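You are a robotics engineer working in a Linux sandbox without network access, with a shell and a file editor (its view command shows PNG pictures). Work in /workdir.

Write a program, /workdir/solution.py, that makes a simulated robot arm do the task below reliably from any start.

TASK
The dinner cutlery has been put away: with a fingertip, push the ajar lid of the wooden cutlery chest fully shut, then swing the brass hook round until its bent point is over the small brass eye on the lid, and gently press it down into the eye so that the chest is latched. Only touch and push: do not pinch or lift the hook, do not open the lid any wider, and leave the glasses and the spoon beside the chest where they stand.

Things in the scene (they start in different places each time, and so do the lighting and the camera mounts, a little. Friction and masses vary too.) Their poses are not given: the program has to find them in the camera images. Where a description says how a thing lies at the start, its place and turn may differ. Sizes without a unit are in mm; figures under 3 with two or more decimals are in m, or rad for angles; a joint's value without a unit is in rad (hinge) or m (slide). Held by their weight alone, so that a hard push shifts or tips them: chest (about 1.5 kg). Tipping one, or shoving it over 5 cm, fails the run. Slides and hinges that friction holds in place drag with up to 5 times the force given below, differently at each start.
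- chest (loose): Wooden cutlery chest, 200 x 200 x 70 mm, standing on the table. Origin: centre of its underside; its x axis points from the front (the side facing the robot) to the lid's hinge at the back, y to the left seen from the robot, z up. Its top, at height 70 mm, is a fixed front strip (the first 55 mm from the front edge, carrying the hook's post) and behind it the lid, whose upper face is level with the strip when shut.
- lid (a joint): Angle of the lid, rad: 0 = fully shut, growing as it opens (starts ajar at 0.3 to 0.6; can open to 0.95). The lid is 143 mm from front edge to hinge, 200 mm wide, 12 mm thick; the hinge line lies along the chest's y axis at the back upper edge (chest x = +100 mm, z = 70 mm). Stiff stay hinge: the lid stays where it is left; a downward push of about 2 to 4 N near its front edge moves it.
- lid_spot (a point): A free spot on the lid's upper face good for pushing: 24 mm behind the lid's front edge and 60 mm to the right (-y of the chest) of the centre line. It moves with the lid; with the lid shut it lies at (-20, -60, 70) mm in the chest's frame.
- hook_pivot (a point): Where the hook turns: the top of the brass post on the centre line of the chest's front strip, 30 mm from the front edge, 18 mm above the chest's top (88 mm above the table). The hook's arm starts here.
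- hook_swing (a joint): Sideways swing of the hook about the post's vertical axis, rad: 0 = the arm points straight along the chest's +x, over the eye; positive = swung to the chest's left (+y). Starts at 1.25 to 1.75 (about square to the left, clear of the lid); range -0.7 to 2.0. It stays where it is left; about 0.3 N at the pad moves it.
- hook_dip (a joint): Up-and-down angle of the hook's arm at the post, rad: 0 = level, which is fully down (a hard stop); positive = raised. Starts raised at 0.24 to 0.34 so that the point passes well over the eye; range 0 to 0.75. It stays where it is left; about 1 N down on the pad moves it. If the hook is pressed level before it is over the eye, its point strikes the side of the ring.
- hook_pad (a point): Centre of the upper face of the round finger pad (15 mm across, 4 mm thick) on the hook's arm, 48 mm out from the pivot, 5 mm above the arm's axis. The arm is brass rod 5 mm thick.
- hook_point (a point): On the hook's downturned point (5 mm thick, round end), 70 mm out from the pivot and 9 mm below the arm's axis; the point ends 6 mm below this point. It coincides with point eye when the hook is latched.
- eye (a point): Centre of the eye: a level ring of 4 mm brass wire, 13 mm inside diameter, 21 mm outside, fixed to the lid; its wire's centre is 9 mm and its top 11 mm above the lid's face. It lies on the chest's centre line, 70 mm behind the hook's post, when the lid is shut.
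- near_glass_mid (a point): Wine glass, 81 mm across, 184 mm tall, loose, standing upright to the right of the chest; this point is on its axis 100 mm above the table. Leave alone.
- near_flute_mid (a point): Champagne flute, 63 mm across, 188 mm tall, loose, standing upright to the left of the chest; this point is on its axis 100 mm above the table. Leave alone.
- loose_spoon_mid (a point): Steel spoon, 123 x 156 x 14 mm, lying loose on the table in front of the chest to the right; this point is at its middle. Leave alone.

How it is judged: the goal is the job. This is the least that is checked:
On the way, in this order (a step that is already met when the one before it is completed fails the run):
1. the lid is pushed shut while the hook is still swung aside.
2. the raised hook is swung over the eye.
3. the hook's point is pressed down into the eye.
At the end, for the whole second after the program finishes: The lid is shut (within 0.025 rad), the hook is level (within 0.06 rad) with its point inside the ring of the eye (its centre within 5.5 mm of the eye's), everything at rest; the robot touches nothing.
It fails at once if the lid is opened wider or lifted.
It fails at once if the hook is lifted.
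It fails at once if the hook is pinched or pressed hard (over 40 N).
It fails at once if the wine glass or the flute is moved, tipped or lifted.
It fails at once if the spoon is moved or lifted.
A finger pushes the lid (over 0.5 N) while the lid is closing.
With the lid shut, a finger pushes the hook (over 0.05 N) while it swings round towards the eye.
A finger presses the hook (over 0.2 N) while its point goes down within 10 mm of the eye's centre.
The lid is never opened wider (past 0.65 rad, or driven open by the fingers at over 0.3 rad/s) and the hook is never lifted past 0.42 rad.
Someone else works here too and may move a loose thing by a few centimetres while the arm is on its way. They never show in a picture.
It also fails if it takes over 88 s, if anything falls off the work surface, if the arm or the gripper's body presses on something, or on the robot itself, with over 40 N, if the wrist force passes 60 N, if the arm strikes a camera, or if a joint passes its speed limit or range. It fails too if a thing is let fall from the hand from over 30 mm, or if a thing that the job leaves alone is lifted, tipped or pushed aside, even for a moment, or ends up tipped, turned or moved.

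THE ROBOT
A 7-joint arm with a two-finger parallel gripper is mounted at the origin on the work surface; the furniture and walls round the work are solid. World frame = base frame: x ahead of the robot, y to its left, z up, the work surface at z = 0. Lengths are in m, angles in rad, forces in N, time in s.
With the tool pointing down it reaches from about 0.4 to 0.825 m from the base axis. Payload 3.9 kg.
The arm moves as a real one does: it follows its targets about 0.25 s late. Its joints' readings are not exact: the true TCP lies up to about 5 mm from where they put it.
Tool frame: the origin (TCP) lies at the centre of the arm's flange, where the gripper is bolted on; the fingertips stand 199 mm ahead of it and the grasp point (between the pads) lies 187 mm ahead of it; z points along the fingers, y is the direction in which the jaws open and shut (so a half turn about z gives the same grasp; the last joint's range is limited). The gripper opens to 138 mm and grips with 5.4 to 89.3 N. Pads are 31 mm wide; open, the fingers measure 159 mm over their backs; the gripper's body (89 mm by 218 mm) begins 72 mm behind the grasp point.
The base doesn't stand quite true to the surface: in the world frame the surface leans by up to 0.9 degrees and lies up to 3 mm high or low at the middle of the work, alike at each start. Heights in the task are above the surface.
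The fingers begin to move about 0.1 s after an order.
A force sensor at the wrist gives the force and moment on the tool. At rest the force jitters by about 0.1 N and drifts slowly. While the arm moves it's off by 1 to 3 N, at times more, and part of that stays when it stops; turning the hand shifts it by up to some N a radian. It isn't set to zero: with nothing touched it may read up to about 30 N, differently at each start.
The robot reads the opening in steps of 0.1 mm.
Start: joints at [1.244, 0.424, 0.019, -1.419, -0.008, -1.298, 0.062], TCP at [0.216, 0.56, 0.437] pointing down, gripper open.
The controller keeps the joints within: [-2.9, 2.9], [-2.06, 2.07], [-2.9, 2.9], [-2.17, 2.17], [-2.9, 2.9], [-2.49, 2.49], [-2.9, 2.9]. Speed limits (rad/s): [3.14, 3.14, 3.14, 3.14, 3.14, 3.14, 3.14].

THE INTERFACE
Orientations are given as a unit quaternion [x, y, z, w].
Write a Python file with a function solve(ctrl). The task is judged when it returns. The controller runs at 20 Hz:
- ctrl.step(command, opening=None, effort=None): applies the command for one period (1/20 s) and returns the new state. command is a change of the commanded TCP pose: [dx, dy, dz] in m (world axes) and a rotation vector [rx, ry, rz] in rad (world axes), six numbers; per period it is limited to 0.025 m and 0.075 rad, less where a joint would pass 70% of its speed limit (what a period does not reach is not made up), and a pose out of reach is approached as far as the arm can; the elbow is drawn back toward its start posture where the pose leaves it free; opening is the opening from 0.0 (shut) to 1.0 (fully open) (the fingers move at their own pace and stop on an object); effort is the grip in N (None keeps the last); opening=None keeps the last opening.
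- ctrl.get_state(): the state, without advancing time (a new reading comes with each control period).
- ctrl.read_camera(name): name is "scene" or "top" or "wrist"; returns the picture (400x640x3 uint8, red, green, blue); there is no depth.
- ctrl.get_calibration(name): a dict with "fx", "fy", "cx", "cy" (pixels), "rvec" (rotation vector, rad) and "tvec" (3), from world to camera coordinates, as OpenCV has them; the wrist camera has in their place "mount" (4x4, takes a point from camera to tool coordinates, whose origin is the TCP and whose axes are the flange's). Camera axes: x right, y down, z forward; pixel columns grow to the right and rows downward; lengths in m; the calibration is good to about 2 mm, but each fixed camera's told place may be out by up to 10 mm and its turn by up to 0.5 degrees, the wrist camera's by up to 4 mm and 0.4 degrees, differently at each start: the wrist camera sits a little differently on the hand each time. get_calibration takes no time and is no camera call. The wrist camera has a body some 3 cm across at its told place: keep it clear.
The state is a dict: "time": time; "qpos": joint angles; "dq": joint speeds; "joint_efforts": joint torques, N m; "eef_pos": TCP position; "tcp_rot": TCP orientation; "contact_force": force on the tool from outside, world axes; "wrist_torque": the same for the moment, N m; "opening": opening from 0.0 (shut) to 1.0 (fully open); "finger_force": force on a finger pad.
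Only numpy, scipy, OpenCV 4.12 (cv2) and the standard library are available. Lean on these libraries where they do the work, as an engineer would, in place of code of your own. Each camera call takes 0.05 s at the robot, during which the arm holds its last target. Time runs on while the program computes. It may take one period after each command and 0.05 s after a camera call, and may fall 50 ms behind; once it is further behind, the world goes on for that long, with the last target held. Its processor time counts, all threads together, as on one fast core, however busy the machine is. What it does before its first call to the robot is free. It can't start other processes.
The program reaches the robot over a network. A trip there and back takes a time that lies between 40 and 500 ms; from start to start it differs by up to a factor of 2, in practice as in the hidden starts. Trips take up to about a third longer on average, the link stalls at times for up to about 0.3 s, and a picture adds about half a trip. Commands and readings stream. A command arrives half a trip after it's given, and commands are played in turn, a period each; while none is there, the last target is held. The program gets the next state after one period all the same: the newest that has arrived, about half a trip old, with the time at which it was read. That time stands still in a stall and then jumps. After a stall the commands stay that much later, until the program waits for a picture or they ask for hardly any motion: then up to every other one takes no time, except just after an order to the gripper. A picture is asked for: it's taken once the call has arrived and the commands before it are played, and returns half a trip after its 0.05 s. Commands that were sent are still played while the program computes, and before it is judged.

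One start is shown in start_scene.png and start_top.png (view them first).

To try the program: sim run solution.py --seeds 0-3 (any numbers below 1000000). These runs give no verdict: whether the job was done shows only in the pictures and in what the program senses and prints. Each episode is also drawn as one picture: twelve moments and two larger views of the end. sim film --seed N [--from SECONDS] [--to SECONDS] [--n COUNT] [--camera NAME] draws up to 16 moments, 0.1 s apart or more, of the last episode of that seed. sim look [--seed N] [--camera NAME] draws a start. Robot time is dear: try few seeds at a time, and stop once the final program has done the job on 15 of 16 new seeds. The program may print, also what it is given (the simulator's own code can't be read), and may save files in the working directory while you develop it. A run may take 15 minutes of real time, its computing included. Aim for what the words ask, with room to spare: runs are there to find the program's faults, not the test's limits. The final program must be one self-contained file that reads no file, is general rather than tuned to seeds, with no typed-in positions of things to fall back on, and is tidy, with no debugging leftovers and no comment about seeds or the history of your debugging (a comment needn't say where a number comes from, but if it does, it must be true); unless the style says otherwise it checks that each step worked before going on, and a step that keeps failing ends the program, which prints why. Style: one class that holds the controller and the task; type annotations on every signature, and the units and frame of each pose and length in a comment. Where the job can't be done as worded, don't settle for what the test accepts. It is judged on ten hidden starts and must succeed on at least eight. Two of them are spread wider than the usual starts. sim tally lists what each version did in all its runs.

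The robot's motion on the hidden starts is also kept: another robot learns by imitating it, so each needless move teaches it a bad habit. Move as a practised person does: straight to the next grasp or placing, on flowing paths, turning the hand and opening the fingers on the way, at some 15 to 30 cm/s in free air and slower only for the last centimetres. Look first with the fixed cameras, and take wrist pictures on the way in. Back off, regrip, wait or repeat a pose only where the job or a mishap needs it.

View /workdir/start_scene.png

View /workdir/start_top.png

```bash
cd /workdir; ls -la; sim --help; nproc; python3 -c "import sys,cv2,scipy;print(sys.version,cv2.__version__,scipy.__version__)"
```

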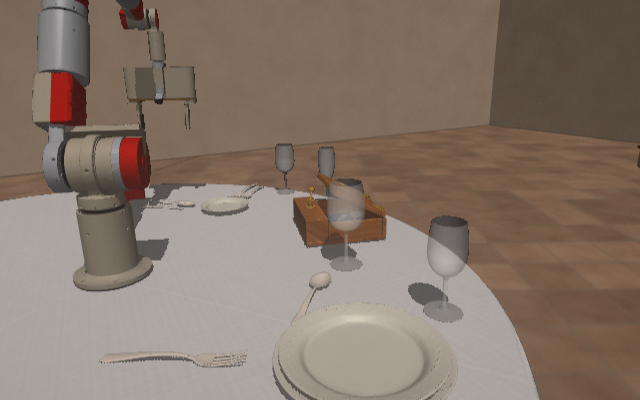

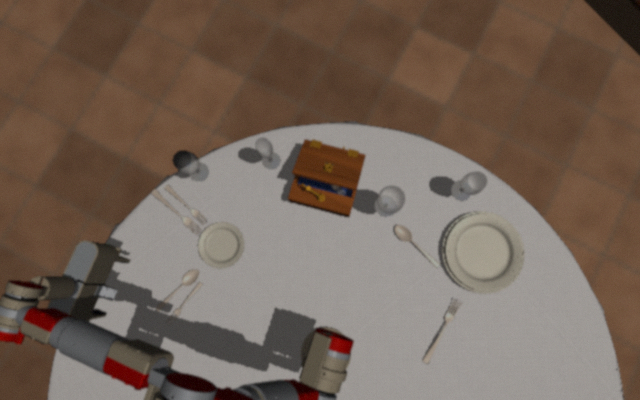

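```text
total 688
drwxr-xr-x  3 agent agent   4096 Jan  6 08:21 .
drwxr-xr-x 23 root  root    4096 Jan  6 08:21 ..
drwxr-xr-x  2 agent agent   4096 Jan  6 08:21 pics
-rw-r--r--  1 agent agent 320502 Jan  1  1970 start_scene.png
-rw-r--r--  1 agent agent 368468 Jan  1  1970 start_top.png
usage: sim [-h] {run,look,film,tally} ...

positional arguments:
  {run,look,film,tally}

options:
  -h, --help            show this help message and exit
4
3.13.15 (main, Aug  5 2026, 12:25:43) [GCC 15.3.0] 4.12.0 1.16.1
```

```bash
cd /workdir; for c in run look film tally; do sim $c --help; done; ls pics; sim look --seed 1 --camera wrist
```

```text
usage: sim run [-h] [--seeds SEEDS] [--film] program

positional arguments:
  program

options:
  -h, --help     show this help message and exit
  --seeds SEEDS
  --film
usage: sim look [-h] [--seed SEED] [--camera CAMERA]

options:
  -h, --help       show this help message and exit
  --seed SEED
  --camera CAMERA
usage: sim film [-h] [--seed SEED] [--from START] [--to STOP] [--n N]
                [--camera CAMERA]

options:
  -h, --help       show this help message and exit
  --seed SEED
  --from START
  --to STOP
  --n N
  --camera CAMERA
usage: sim tally [-h] [program]

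positional arguments:
  program

options:
  -h, --help  show this help message and exit
picture: /workdir/pics/look_1.png
```

View /workdir/pics/look_1.png

```bash
cd /workdir; mkdir -p d; cat > probe0.py <<'E'
import numpy as np, cv2, pickle, time, os
def solve(ctrl):
    s=ctrl.get_state(); print(s)
    out={'s':s}
    for n in ['top','scene','wrist']:
        c=ctrl.get_calibration(n); print(n,c)
        out[n]=(ctrl.read_camera(n),c)
        print(ctrl.get_state()['time'])
    k=len(os.listdir('d'))
    pickle.dump(out,open(f'd/p0_{time.time_ns()}.pkl','wb'))
E
sim run probe0.py --seeds 0-1; ls d pics
```

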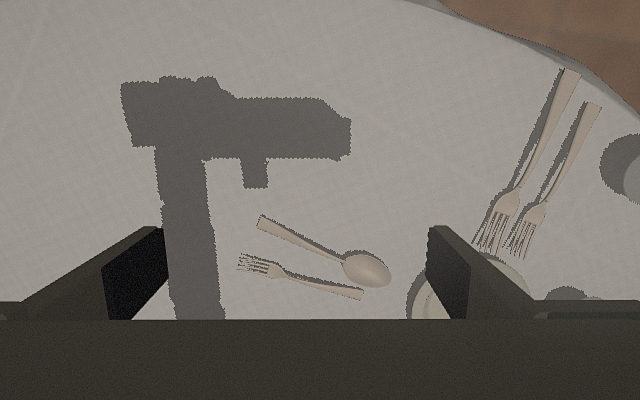

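```text
seed 0: ran (2.07 s)
  peaks (forces smoothed over 0.04 s; joint_speed as a share of its limit): {'wrist_N': 0.98, 'joint_speed': 0.01}
  printed:
    {'time': 0.0, 'qpos': array([ 1.23872808,  0.43384943,  0.02576478, -1.42044979, -0.00370256,
           -1.29445559,  0.06417822]), 'dq': array([-0.00321875, -0.0105994 , -0.00086558,  0.01264394,  0.00623168,
            0.01254852,  0.00673694]), 'joint_efforts': array([  0.19110692, -28.58022073,  -1.4414583 ,  20.32818052,
            -0.82657782,  -0.05775744,   0.06123291]), 'eef_pos': array([0.21651581, 0.56220377, 0.4307058 ]), 'tcp_rot': array([ 8.25610274e-01,  5.64218134e-01, -5.00801512e-03, -7.01241735e-04]), 'contact_force': array([  7.15203386,  13.69398292, -22.93408908]), 'wrist_torque': array([ 0.33365029, -0.42665455, -0.15310829]), 'finger_force': 0.0, 'opening': 1.0000436109899693}
    top {'fx': 445.8505311438936, 'fy': 445.8505311438936, 'cx': 326.61059811498257, 'cy': 198.84586670124398, 'rvec': array([ 2.13755713, -2.13829878,  0.168531  ]), 'tvec': array([-0.01324862,  0.49063283,  1.34367238])}
    0.1833
    scene {'fx': 431.01701198650005, 'fy': 431.01701198650005, 'cx': 311.5129054940884, 'cy': 195.9726646468944, 'rvec': array([ 1.77164258, -0.45590802,  0.31604528]), 'tvec': array([-0.42057988,  0.15949001,  0.91037339])}
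    0.45
    wrist {'fx': 358.7124550865088, 'fy': 358.7124550865088, 'cx': 322.4891934431335, 'cy': 198.3346155809256, 'mount': array([[-1.15428048e-04, -9.69524268e-01, -2.44995264e-01,
             7.18429992e-02],
           [ 9.99999693e-01,  7.79447294e-05, -7.79595966e-04,
             9.69980296e-03],
           [ 7.74933298e-04, -2.44995279e-01,  9.69523962e-01,
             1.99103961e-02],
           [ 0.00000000e+00,  0.00000000e+00,  0.00000000e+00,
             1.00000000e+00]])}
    0.6917
seed 1: ran (2.05 s)
  peaks (forces smoothed over 0.04 s; joint_speed as a share of its limit): {'wrist_N': 0.98, 'joint_speed': 0.01}
  printed:
    {'time': 0.0, 'qpos': array([ 1.23873542,  0.43385615,  0.02575454, -1.4204571 , -0.00370048,
           -1.29443617,  0.0641637 ]), 'dq': array([-0.00283269, -0.00961896,  0.00417128,  0.01492783,  0.00656307,
            0.01054458,  0.0074933 ]), 'joint_efforts': array([  0.19857587, -28.5246446 ,  -1.41474082,  20.3943377 ,
            -0.7770713 ,  -0.03641231,   0.06036274]), 'eef_pos': array([0.2165163 , 0.56220525, 0.43069918]), 'tcp_rot': array([ 8.25606919e-01,  5.64223068e-01, -5.00527201e-03, -7.02066676e-04]), 'contact_force': array([  2.02483202, -13.09211007,  -5.9148697 ]), 'wrist_torque': array([-0.14183098,  0.04012804, -0.15828863]), 'finger_force': 0.0, 'opening': 1.0000436109899693}
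    top {'fx': 445.8505311438936, 'fy': 445.8505311438936, 'cx': 326.61059811498257, 'cy': 198.84586670124398, 'rvec': array([ 2.1306753 , -2.17188557,  0.14436526]), 'tvec': array([-0.01690088,  0.45223841,  1.34814646])}
    0.175
    scene {'fx': 431.01701198650005, 'fy': 431.01701198650005, 'cx': 311.5129054940884, 'cy': 195.9726646468944, 'rvec': array([ 1.78390423, -0.44011798,  0.34578321]), 'tvec': array([-0.44210489,  0.14758869,  0.88118265])}
    0.4417
    wrist {'fx': 358.7124550865088, 'fy': 358.7124550865088, 'cx': 322.4891934431335, 'cy': 198.3346155809256, 'mount': array([[-1.15428048e-04, -9.69524268e-01, -2.44995264e-01,
             7.18429357e-02],
           [ 9.99999693e-01,  7.79447294e-05, -7.79595966e-04,
             9.70014565e-03],
           [ 7.74933298e-04, -2.44995279e-01,  9.69523962e-01,
             1.99027592e-02],
           [ 0.00000000e+00,  0.00000000e+00,  0.00000000e+00,
             1.00000000e+00]])}
    0.6917
2 run
d:
p0_1799223752035037690.pkl
p0_1799223755411356313.pkl

pics:
look_1.png
```

```bash
cd /workdir; for s in 0 1 2 3 4 5 6 7 8 9 10 11; do for c in top scene; do sim look --seed $s --camera $c >/dev/null; cp pics/look_$s.png d/look_${c}_$s.png; done; done
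python3 -c "
import cv2,numpy as np
for c,(x0,y0,w,h) in {'top':(220,90,220,165),'scene':(230,130,220,165)}.items():
    ims=[cv2.resize(cv2.imread(f'd/look_{c}_{s}.png')[y0:y0+h,x0:x0+w],None,fx=2,fy=2,interpolation=cv2.INTER_CUBIC) for s in range(12)]
    cv2.imwrite(f'd/m_{c}.png',np.vstack([np.hstack(ims[i*4:i*4+4]) for i in range(3)]))
"
```

View /workdir/d/m_top.png

View /workdir/d/m_scene.png

```text
cp: cannot stat 'pics/look_0.png': No such file or directory
cp: cannot stat 'pics/look_0.png': No such file or directory
[ WARN:0@0.009] global loadsave.cpp:275 findDecoder imread_('d/look_top_0.png'): can't open/read file: check file path/integrity
Traceback (most recent call last):
  File "<string>", line 4, in <module>
    ims=[cv2.resize(cv2.imread(f'd/look_{c}_{s}.png')[y0:y0+h,x0:x0+w],None,fx=2,fy=2,interpolation=cv2.INTER_CUBIC) for s in range(12)]
                    ~~~~~~~~~~~~~~~~~~~~~~~~~~~~~~~~~^^^^^^^^^^^^^^^^^
TypeError: 'NoneType' object is not subscriptable
```

```text
The path /workdir/d/m_top.png does not exist. Please provide a valid path.
```

```text
The path /workdir/d/m_scene.png does not exist. Please provide a valid path.
```

```bash
cd /workdir; sim look --seed 0 --camera top; ls pics;for s in 12; do for c in top scene; do sim look --seed $s --camera $c >/dev/null; cp pics/look_$s.png d/look_${c}_$s.png; done; done
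python3 -c "
import cv2,numpy as np
for c,(x0,y0,w,h) in {'top':(220,90,220,165),'scene':(230,130,220,165)}.items():
    ims=[cv2.resize(cv2.imread(f'd/look_{c}_{s}.png')[y0:y0+h,x0:x0+w],None,fx=2,fy=2,interpolation=cv2.INTER_CUBIC) for s in range(1,13)]
    cv2.imwrite(f'd/m_{c}.png',np.vstack([np.hstack(ims[i*4:i*4+4]) for i in range(3)]))
"
```

View /workdir/d/m_top.png

View /workdir/d/m_scene.png

```text
picture: /workdir/pics/look_26.png
look_1.png
look_10.png
look_11.png
look_12.png
look_13.png
look_14.png
look_15.png
look_16.png
look_17.png
look_18.png
look_19.png
look_2.png
look_20.png
look_21.png
look_22.png
look_23.png
look_24.png
look_25.png
look_26.png
look_3.png
look_4.png
look_5.png
look_6.png
look_7.png
look_8.png
look_9.png
```

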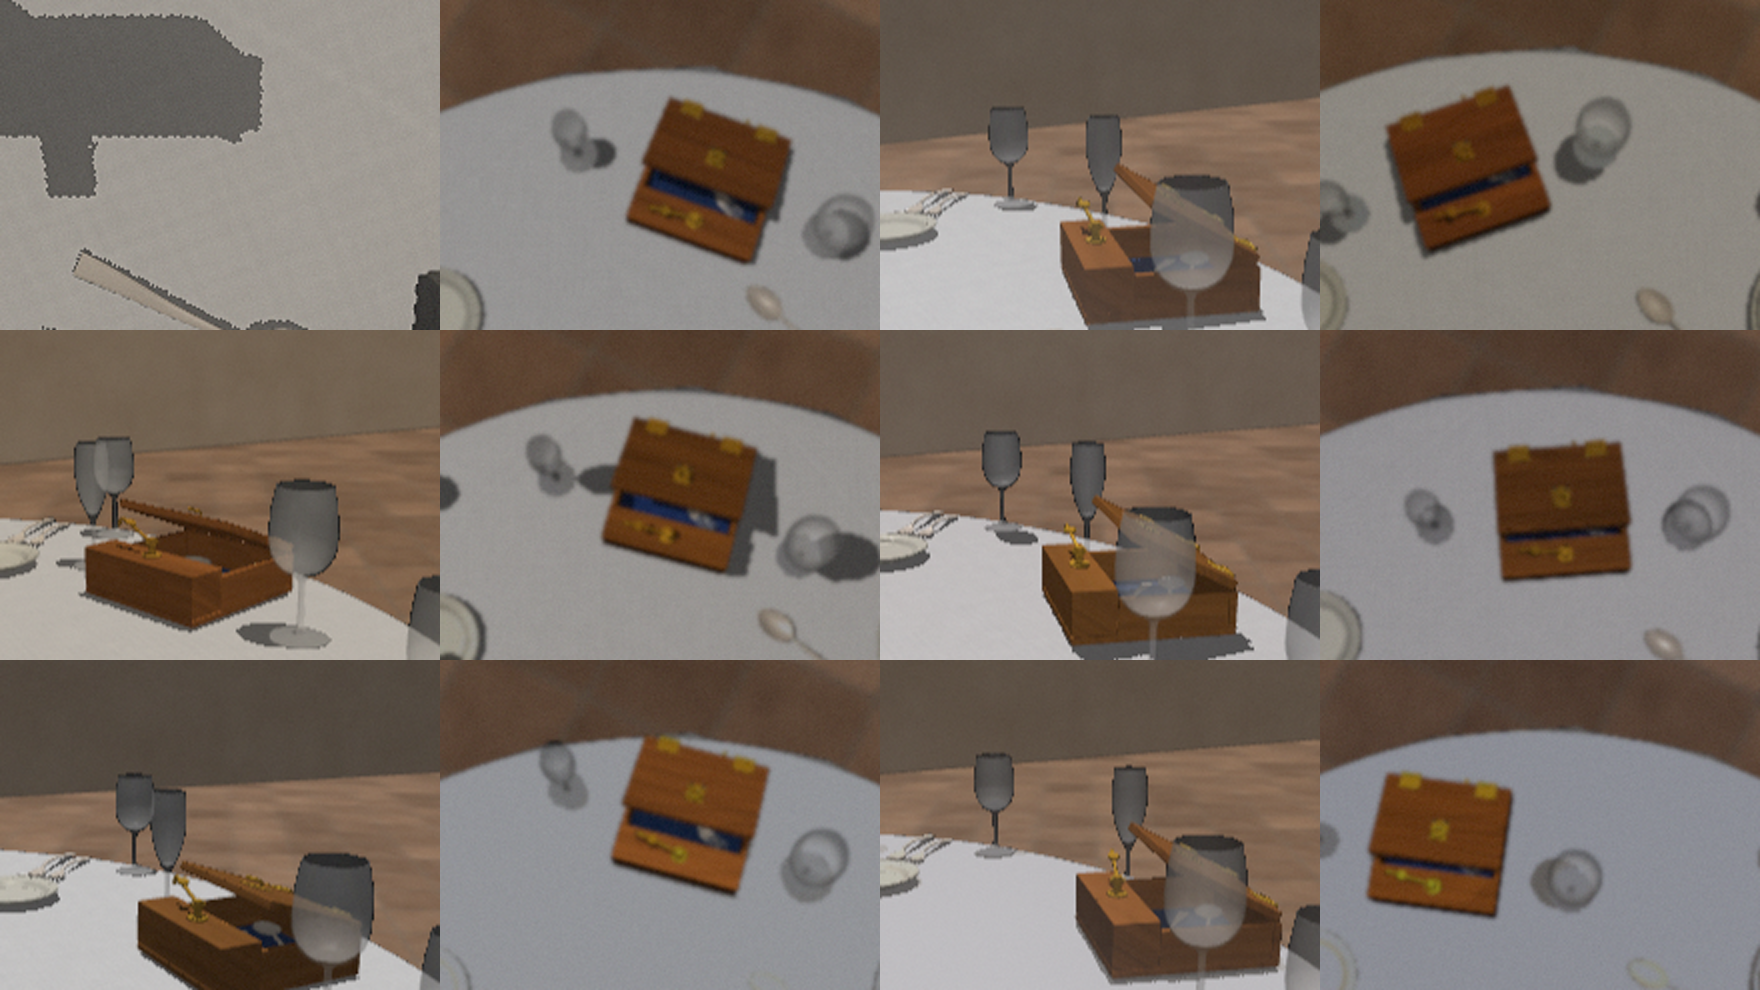

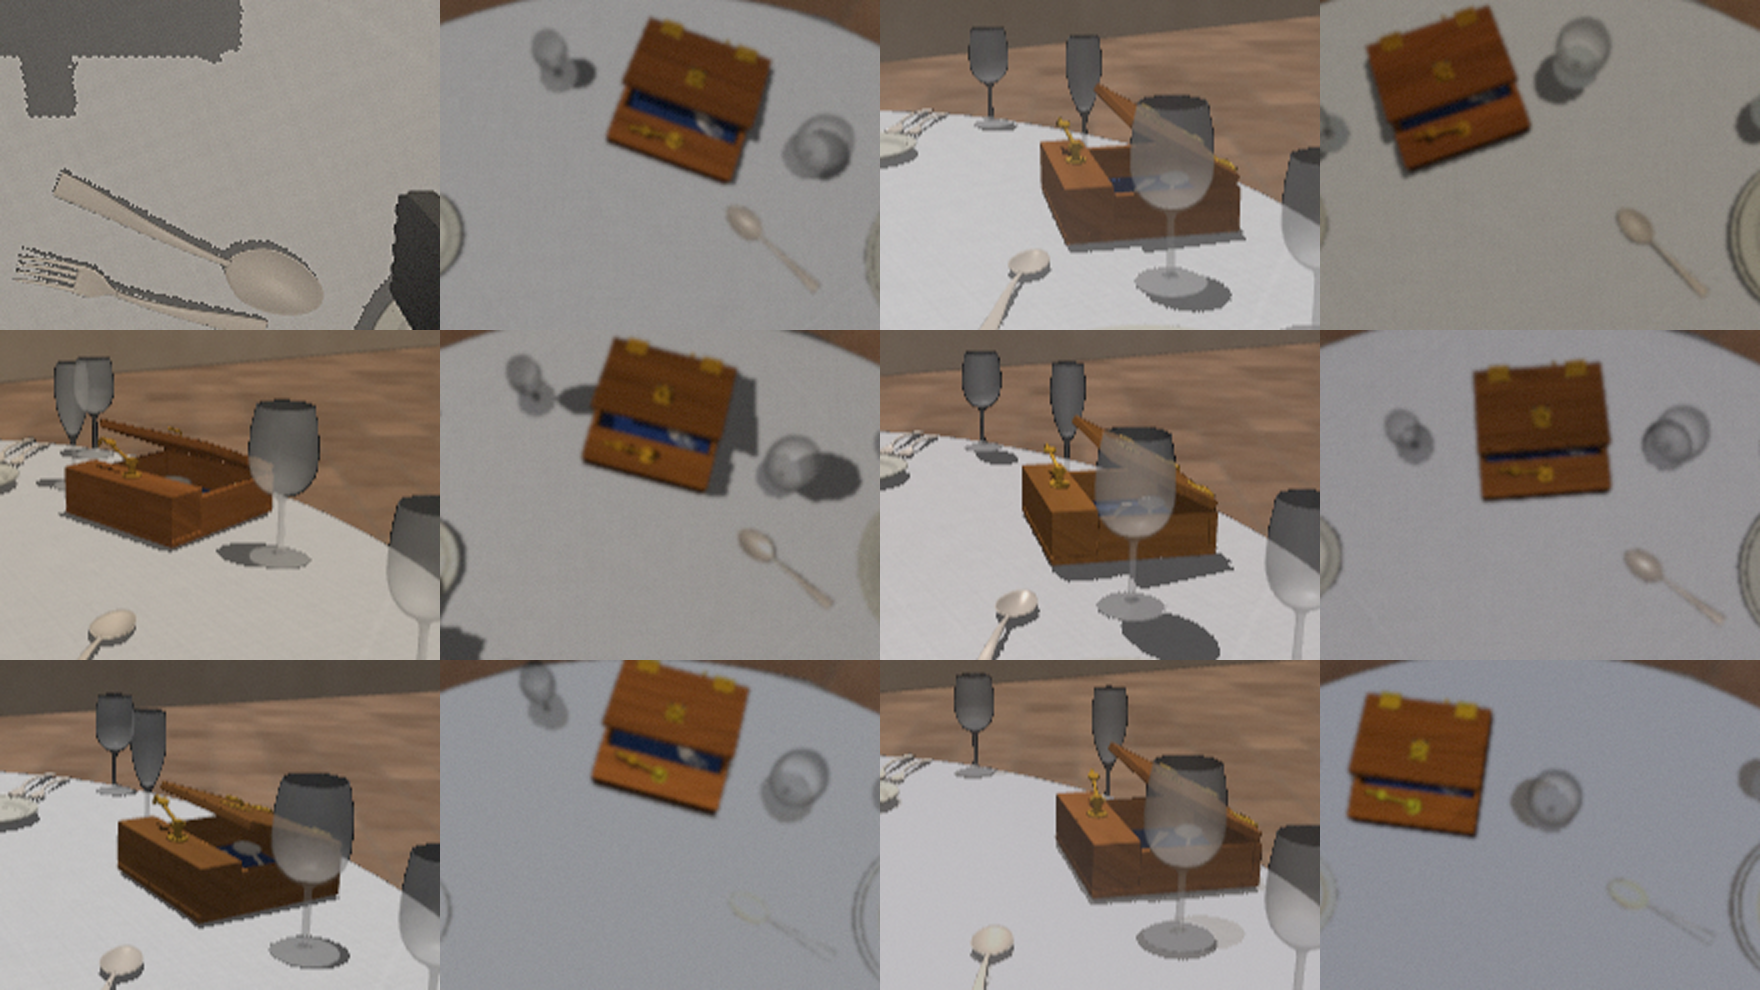

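```bash
cd /workdir; rm d/look_*; python3 -c "
import cv2,numpy as np,pickle,glob
rows=[]
for f in sorted(glob.glob('d/p0*')):
    d=pickle.load(open(f,'rb'))
    w=d['wrist'][0][:,:,::-1]; w=(255*(w/255.)**0.5).astype(np.uint8)
    s=d['scene'][0][:,:,::-1]
    z=lambda a:cv2.resize(a,None,fx=4,fy=4,interpolation=cv2.INTER_CUBIC)
    rows.append(np.hstack([z(w[205:330,60:200]),z(w[205:330,400:540]),z(s[30:155,90:230])]))
    from scipy.spatial.transform import Rotation as R
    for n in ['top','scene']:
        c=d[n][1]; print(n,-R.from_rotvec(c['rvec']).inv().apply(c['tvec']))
cv2.imwrite('d/a.png',np.vstack(rows))
"
```

View /workdir/d/a.png

```text
top [ 0.26673368 -0.0247014   1.39661987]
scene [ 0.00812582 -0.92765432  0.36484717]
top [ 0.27183728 -0.01554677  1.4043555 ]
scene [-0.00978492 -0.9472111   0.36578627]
```

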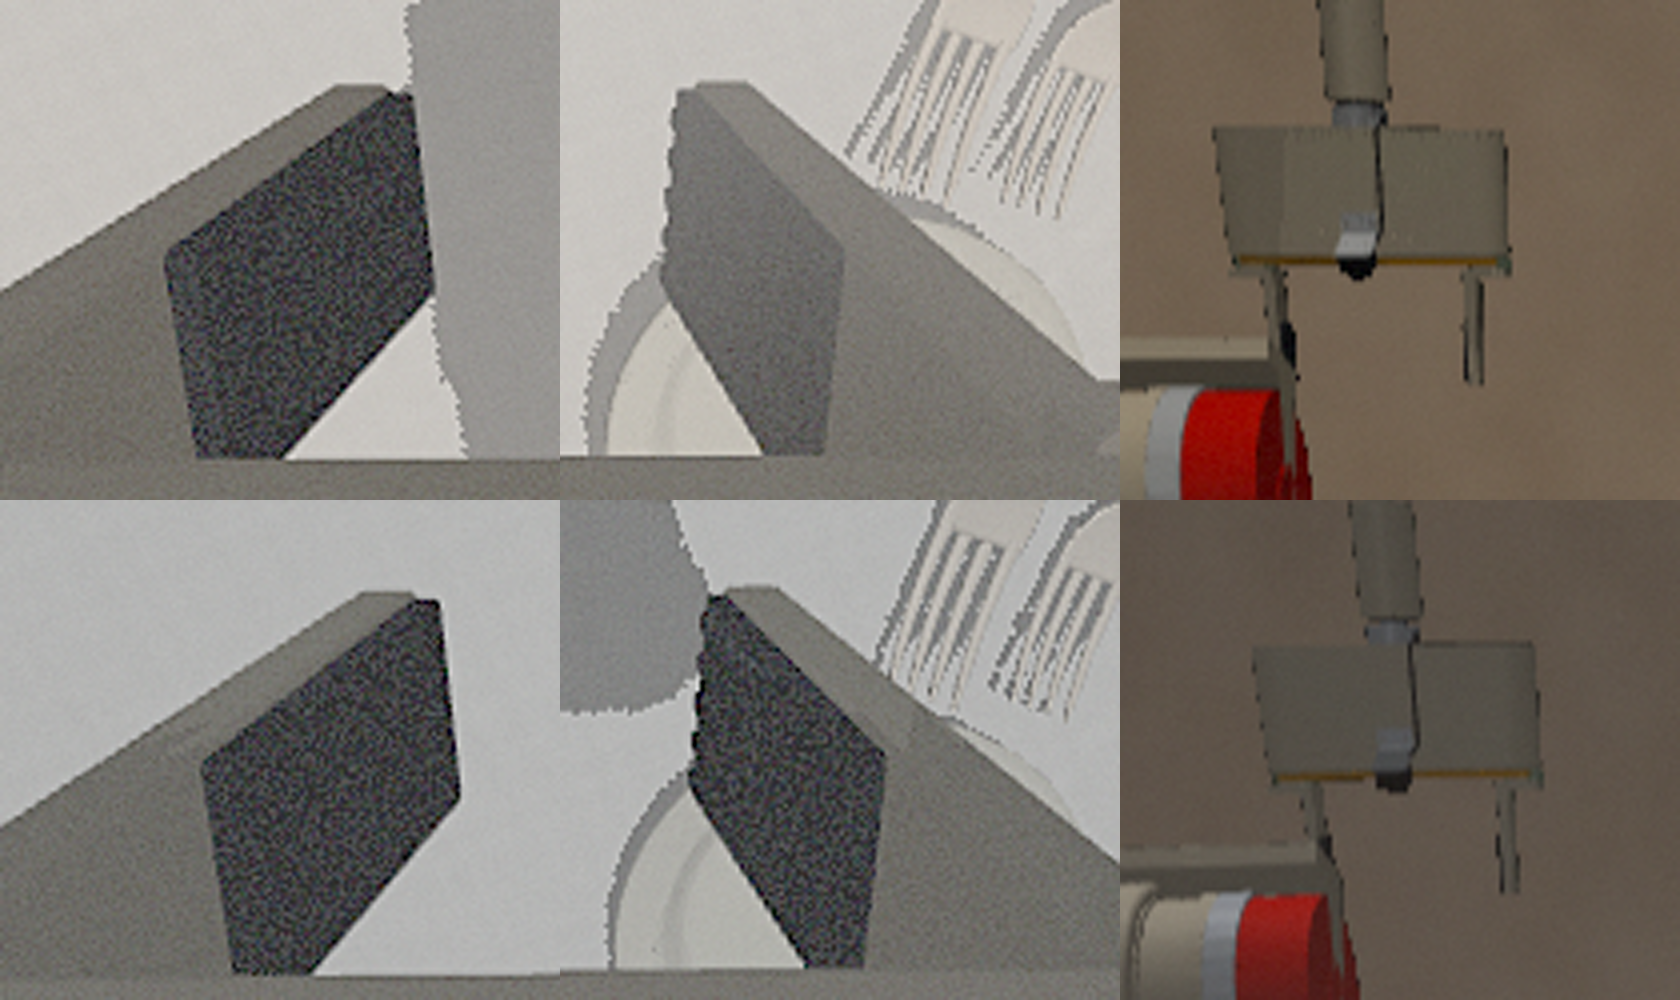

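```bash
cd /workdir; cat > probe1.py <<'E'
import numpy as np, cv2, pickle, time
from scipy.spatial.transform import Rotation as R
def coarse(im,c):
    f=cv2.GaussianBlur(im.astype(np.float32),(0,0),1)+1
    m=((f[...,2]/f[...,0]<0.36)&(f[...,1]/f[...,0]>0.3)&(f[...,0]>30))|(f[...,2]>1.6*f[...,0])
    m=cv2.morphologyEx(m.astype(np.uint8),cv2.MORPH_CLOSE,np.ones((5,5)))
    m=cv2.morphologyEx(m,cv2.MORPH_OPEN,np.ones((7,7)))
    cs=max(cv2.findContours(m,0,1)[0],key=cv2.contourArea)[:,0]
    Rm=R.from_rotvec(c['rvec']).inv(); o=-Rm.apply(c['tvec'])
    d=Rm.apply(np.c_[(cs[:,0]-c['cx'])/c['fx'],(cs[:,1]-c['cy'])/c['fy'],np.ones(len(cs))])
    p=o+d*((0.075-o[2])/d[:,2])[:,None]
    (x,y),wh,a=cv2.minAreaRect(p[:,:2].astype(np.float32))
    return x,y,np.radians((a+45)%90-45),wh
def solve(ctrl):
    log=[];pics=[]
    s=ctrl.get_state()
    P=s['eef_pos'].copy();Q=R.from_quat(s['tcp_rot'])
    cal={n:ctrl.get_calibration(n) for n in ['top','scene','wrist']}
    def pic(n,tag):
        s0=ctrl.get_state();im=ctrl.read_camera(n);pics.append((n,tag,im,s0,ctrl.get_state()));return im
    x,y,a,wh=coarse(pic('top','start'),cal['top']);print(x,y,a,wh)
    pic('wrist','start')
    C=R.from_euler('z',a); H=C*R.from_matrix([[0,-1,0],[-1,0,0],[0,0,-1]])
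    def W(p): return C.apply(p)+[x,y,0.199]
    def step(p,q):
        nonlocal P,Q
        s=ctrl.step(np.r_[p-P,(q*Q.inv()).as_rotvec()],opening=0.0,effort=20);P=p;Q=q
        log.append((P.copy(),Q.as_quat(),s));return s
    def go(p,T,hold=12):
        p0=P;q0=Q;rv=(H*Q.inv()).as_rotvec();n=int(T*20)
        if rv[2]>1.5: rv=rv*(1-2*np.pi/np.linalg.norm(rv))
        for i in range(1,n+1):
            u=i/n;u=u*u*(3-2*u);step(p0+(p-p0)*u,R.from_rotvec(rv*u)*q0)
        for i in range(hold): step(P,Q)
    go(W([0,0.04,0.25]),3.6,20);pic('wrist','v1')
    go(W([-0.005,-0.045,0.19]),1,20);pic('wrist','v2')
    f0=np.mean([l[2]['contact_force'] for l in log[-5:]],0)
    go(W([-0.01,-0.045,0.085]),2.5,10)
    for i in range(150):
        s=step(P-[0,0,0.0002],Q)
        if s['contact_force'][2]-f0[2]>26:break
    for i in range(12): step(P,Q)
    pic('wrist','lid')
    go(W([-0.02,-0.03,0.14]),1,15);pic('wrist','v3')
    go(W([-0.06,0.03,0.14]),1,15);pic('wrist','v4')
    go(W([-0.11,0.05,0.135]),1,15);pic('wrist','v5')
    pickle.dump(dict(log=log,pics=pics,cal=cal,c=(x,y,a),f0=f0),open(f'd/p1_{time.time_ns()}.pkl','wb'))
E
python3 -c "
import pickle,glob,probe1
for f in sorted(glob.glob('d/p0*')):
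    print(probe1.coarse(*pickle.load(open(f,'rb'))['top']))
" && sim run probe1.py --seeds 0-1; ls pics d
```

```text
(0.5266215205192566, 0.07367396354675293, np.float64(0.31971485241948), (0.20100919902324677, 0.1969795525074005))
(0.5463183522224426, -0.09800677001476288, np.float64(-0.3498589397714915), (0.1970296949148178, 0.19917196035385132))
seed 0: ran (26.01 s)
  peaks (forces smoothed over 0.04 s; joint_speed as a share of its limit): {'wrist_N': 35.74, 'joint_speed': 0.2}
  printed:
    0.5463183522224426 -0.09800677001476288 -0.3498589397714915 (0.1970296949148178, 0.19917196035385132)
seed 1: ran (25.37 s)
  peaks (forces smoothed over 0.04 s; joint_speed as a share of its limit): {'wrist_N': 32.22, 'joint_speed': 0.24}
  printed:
    0.5266215205192566 0.07367396354675293 0.31971485241948 (0.20100919902324677, 0.1969795525074005)
seed 0 drawn, picture: /workdir/pics/film_4_0.png
seed 1 drawn, picture: /workdir/pics/film_4_1.png
2 run
d:
a.png
m_scene.png
m_top.png
p0_1799223752035037690.pkl
p0_1799223755411356313.pkl
p1_1799224012948267011.pkl
p1_1799224013186936575.pkl

pics:
film_4_0.png
film_4_1.png
look_1.png
look_10.png
look_11.png
look_12.png
look_13.png
look_14.png
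look_15.png
look_16.png
look_17.png
look_18.png
look_19.png
look_2.png
look_20.png
look_21.png
look_22.png
look_23.png
look_24.png
look_25.png
look_26.png
look_27.png
look_28.png
look_3.png
look_4.png
look_5.png
look_6.png
look_7.png
look_8.png
look_9.png
```

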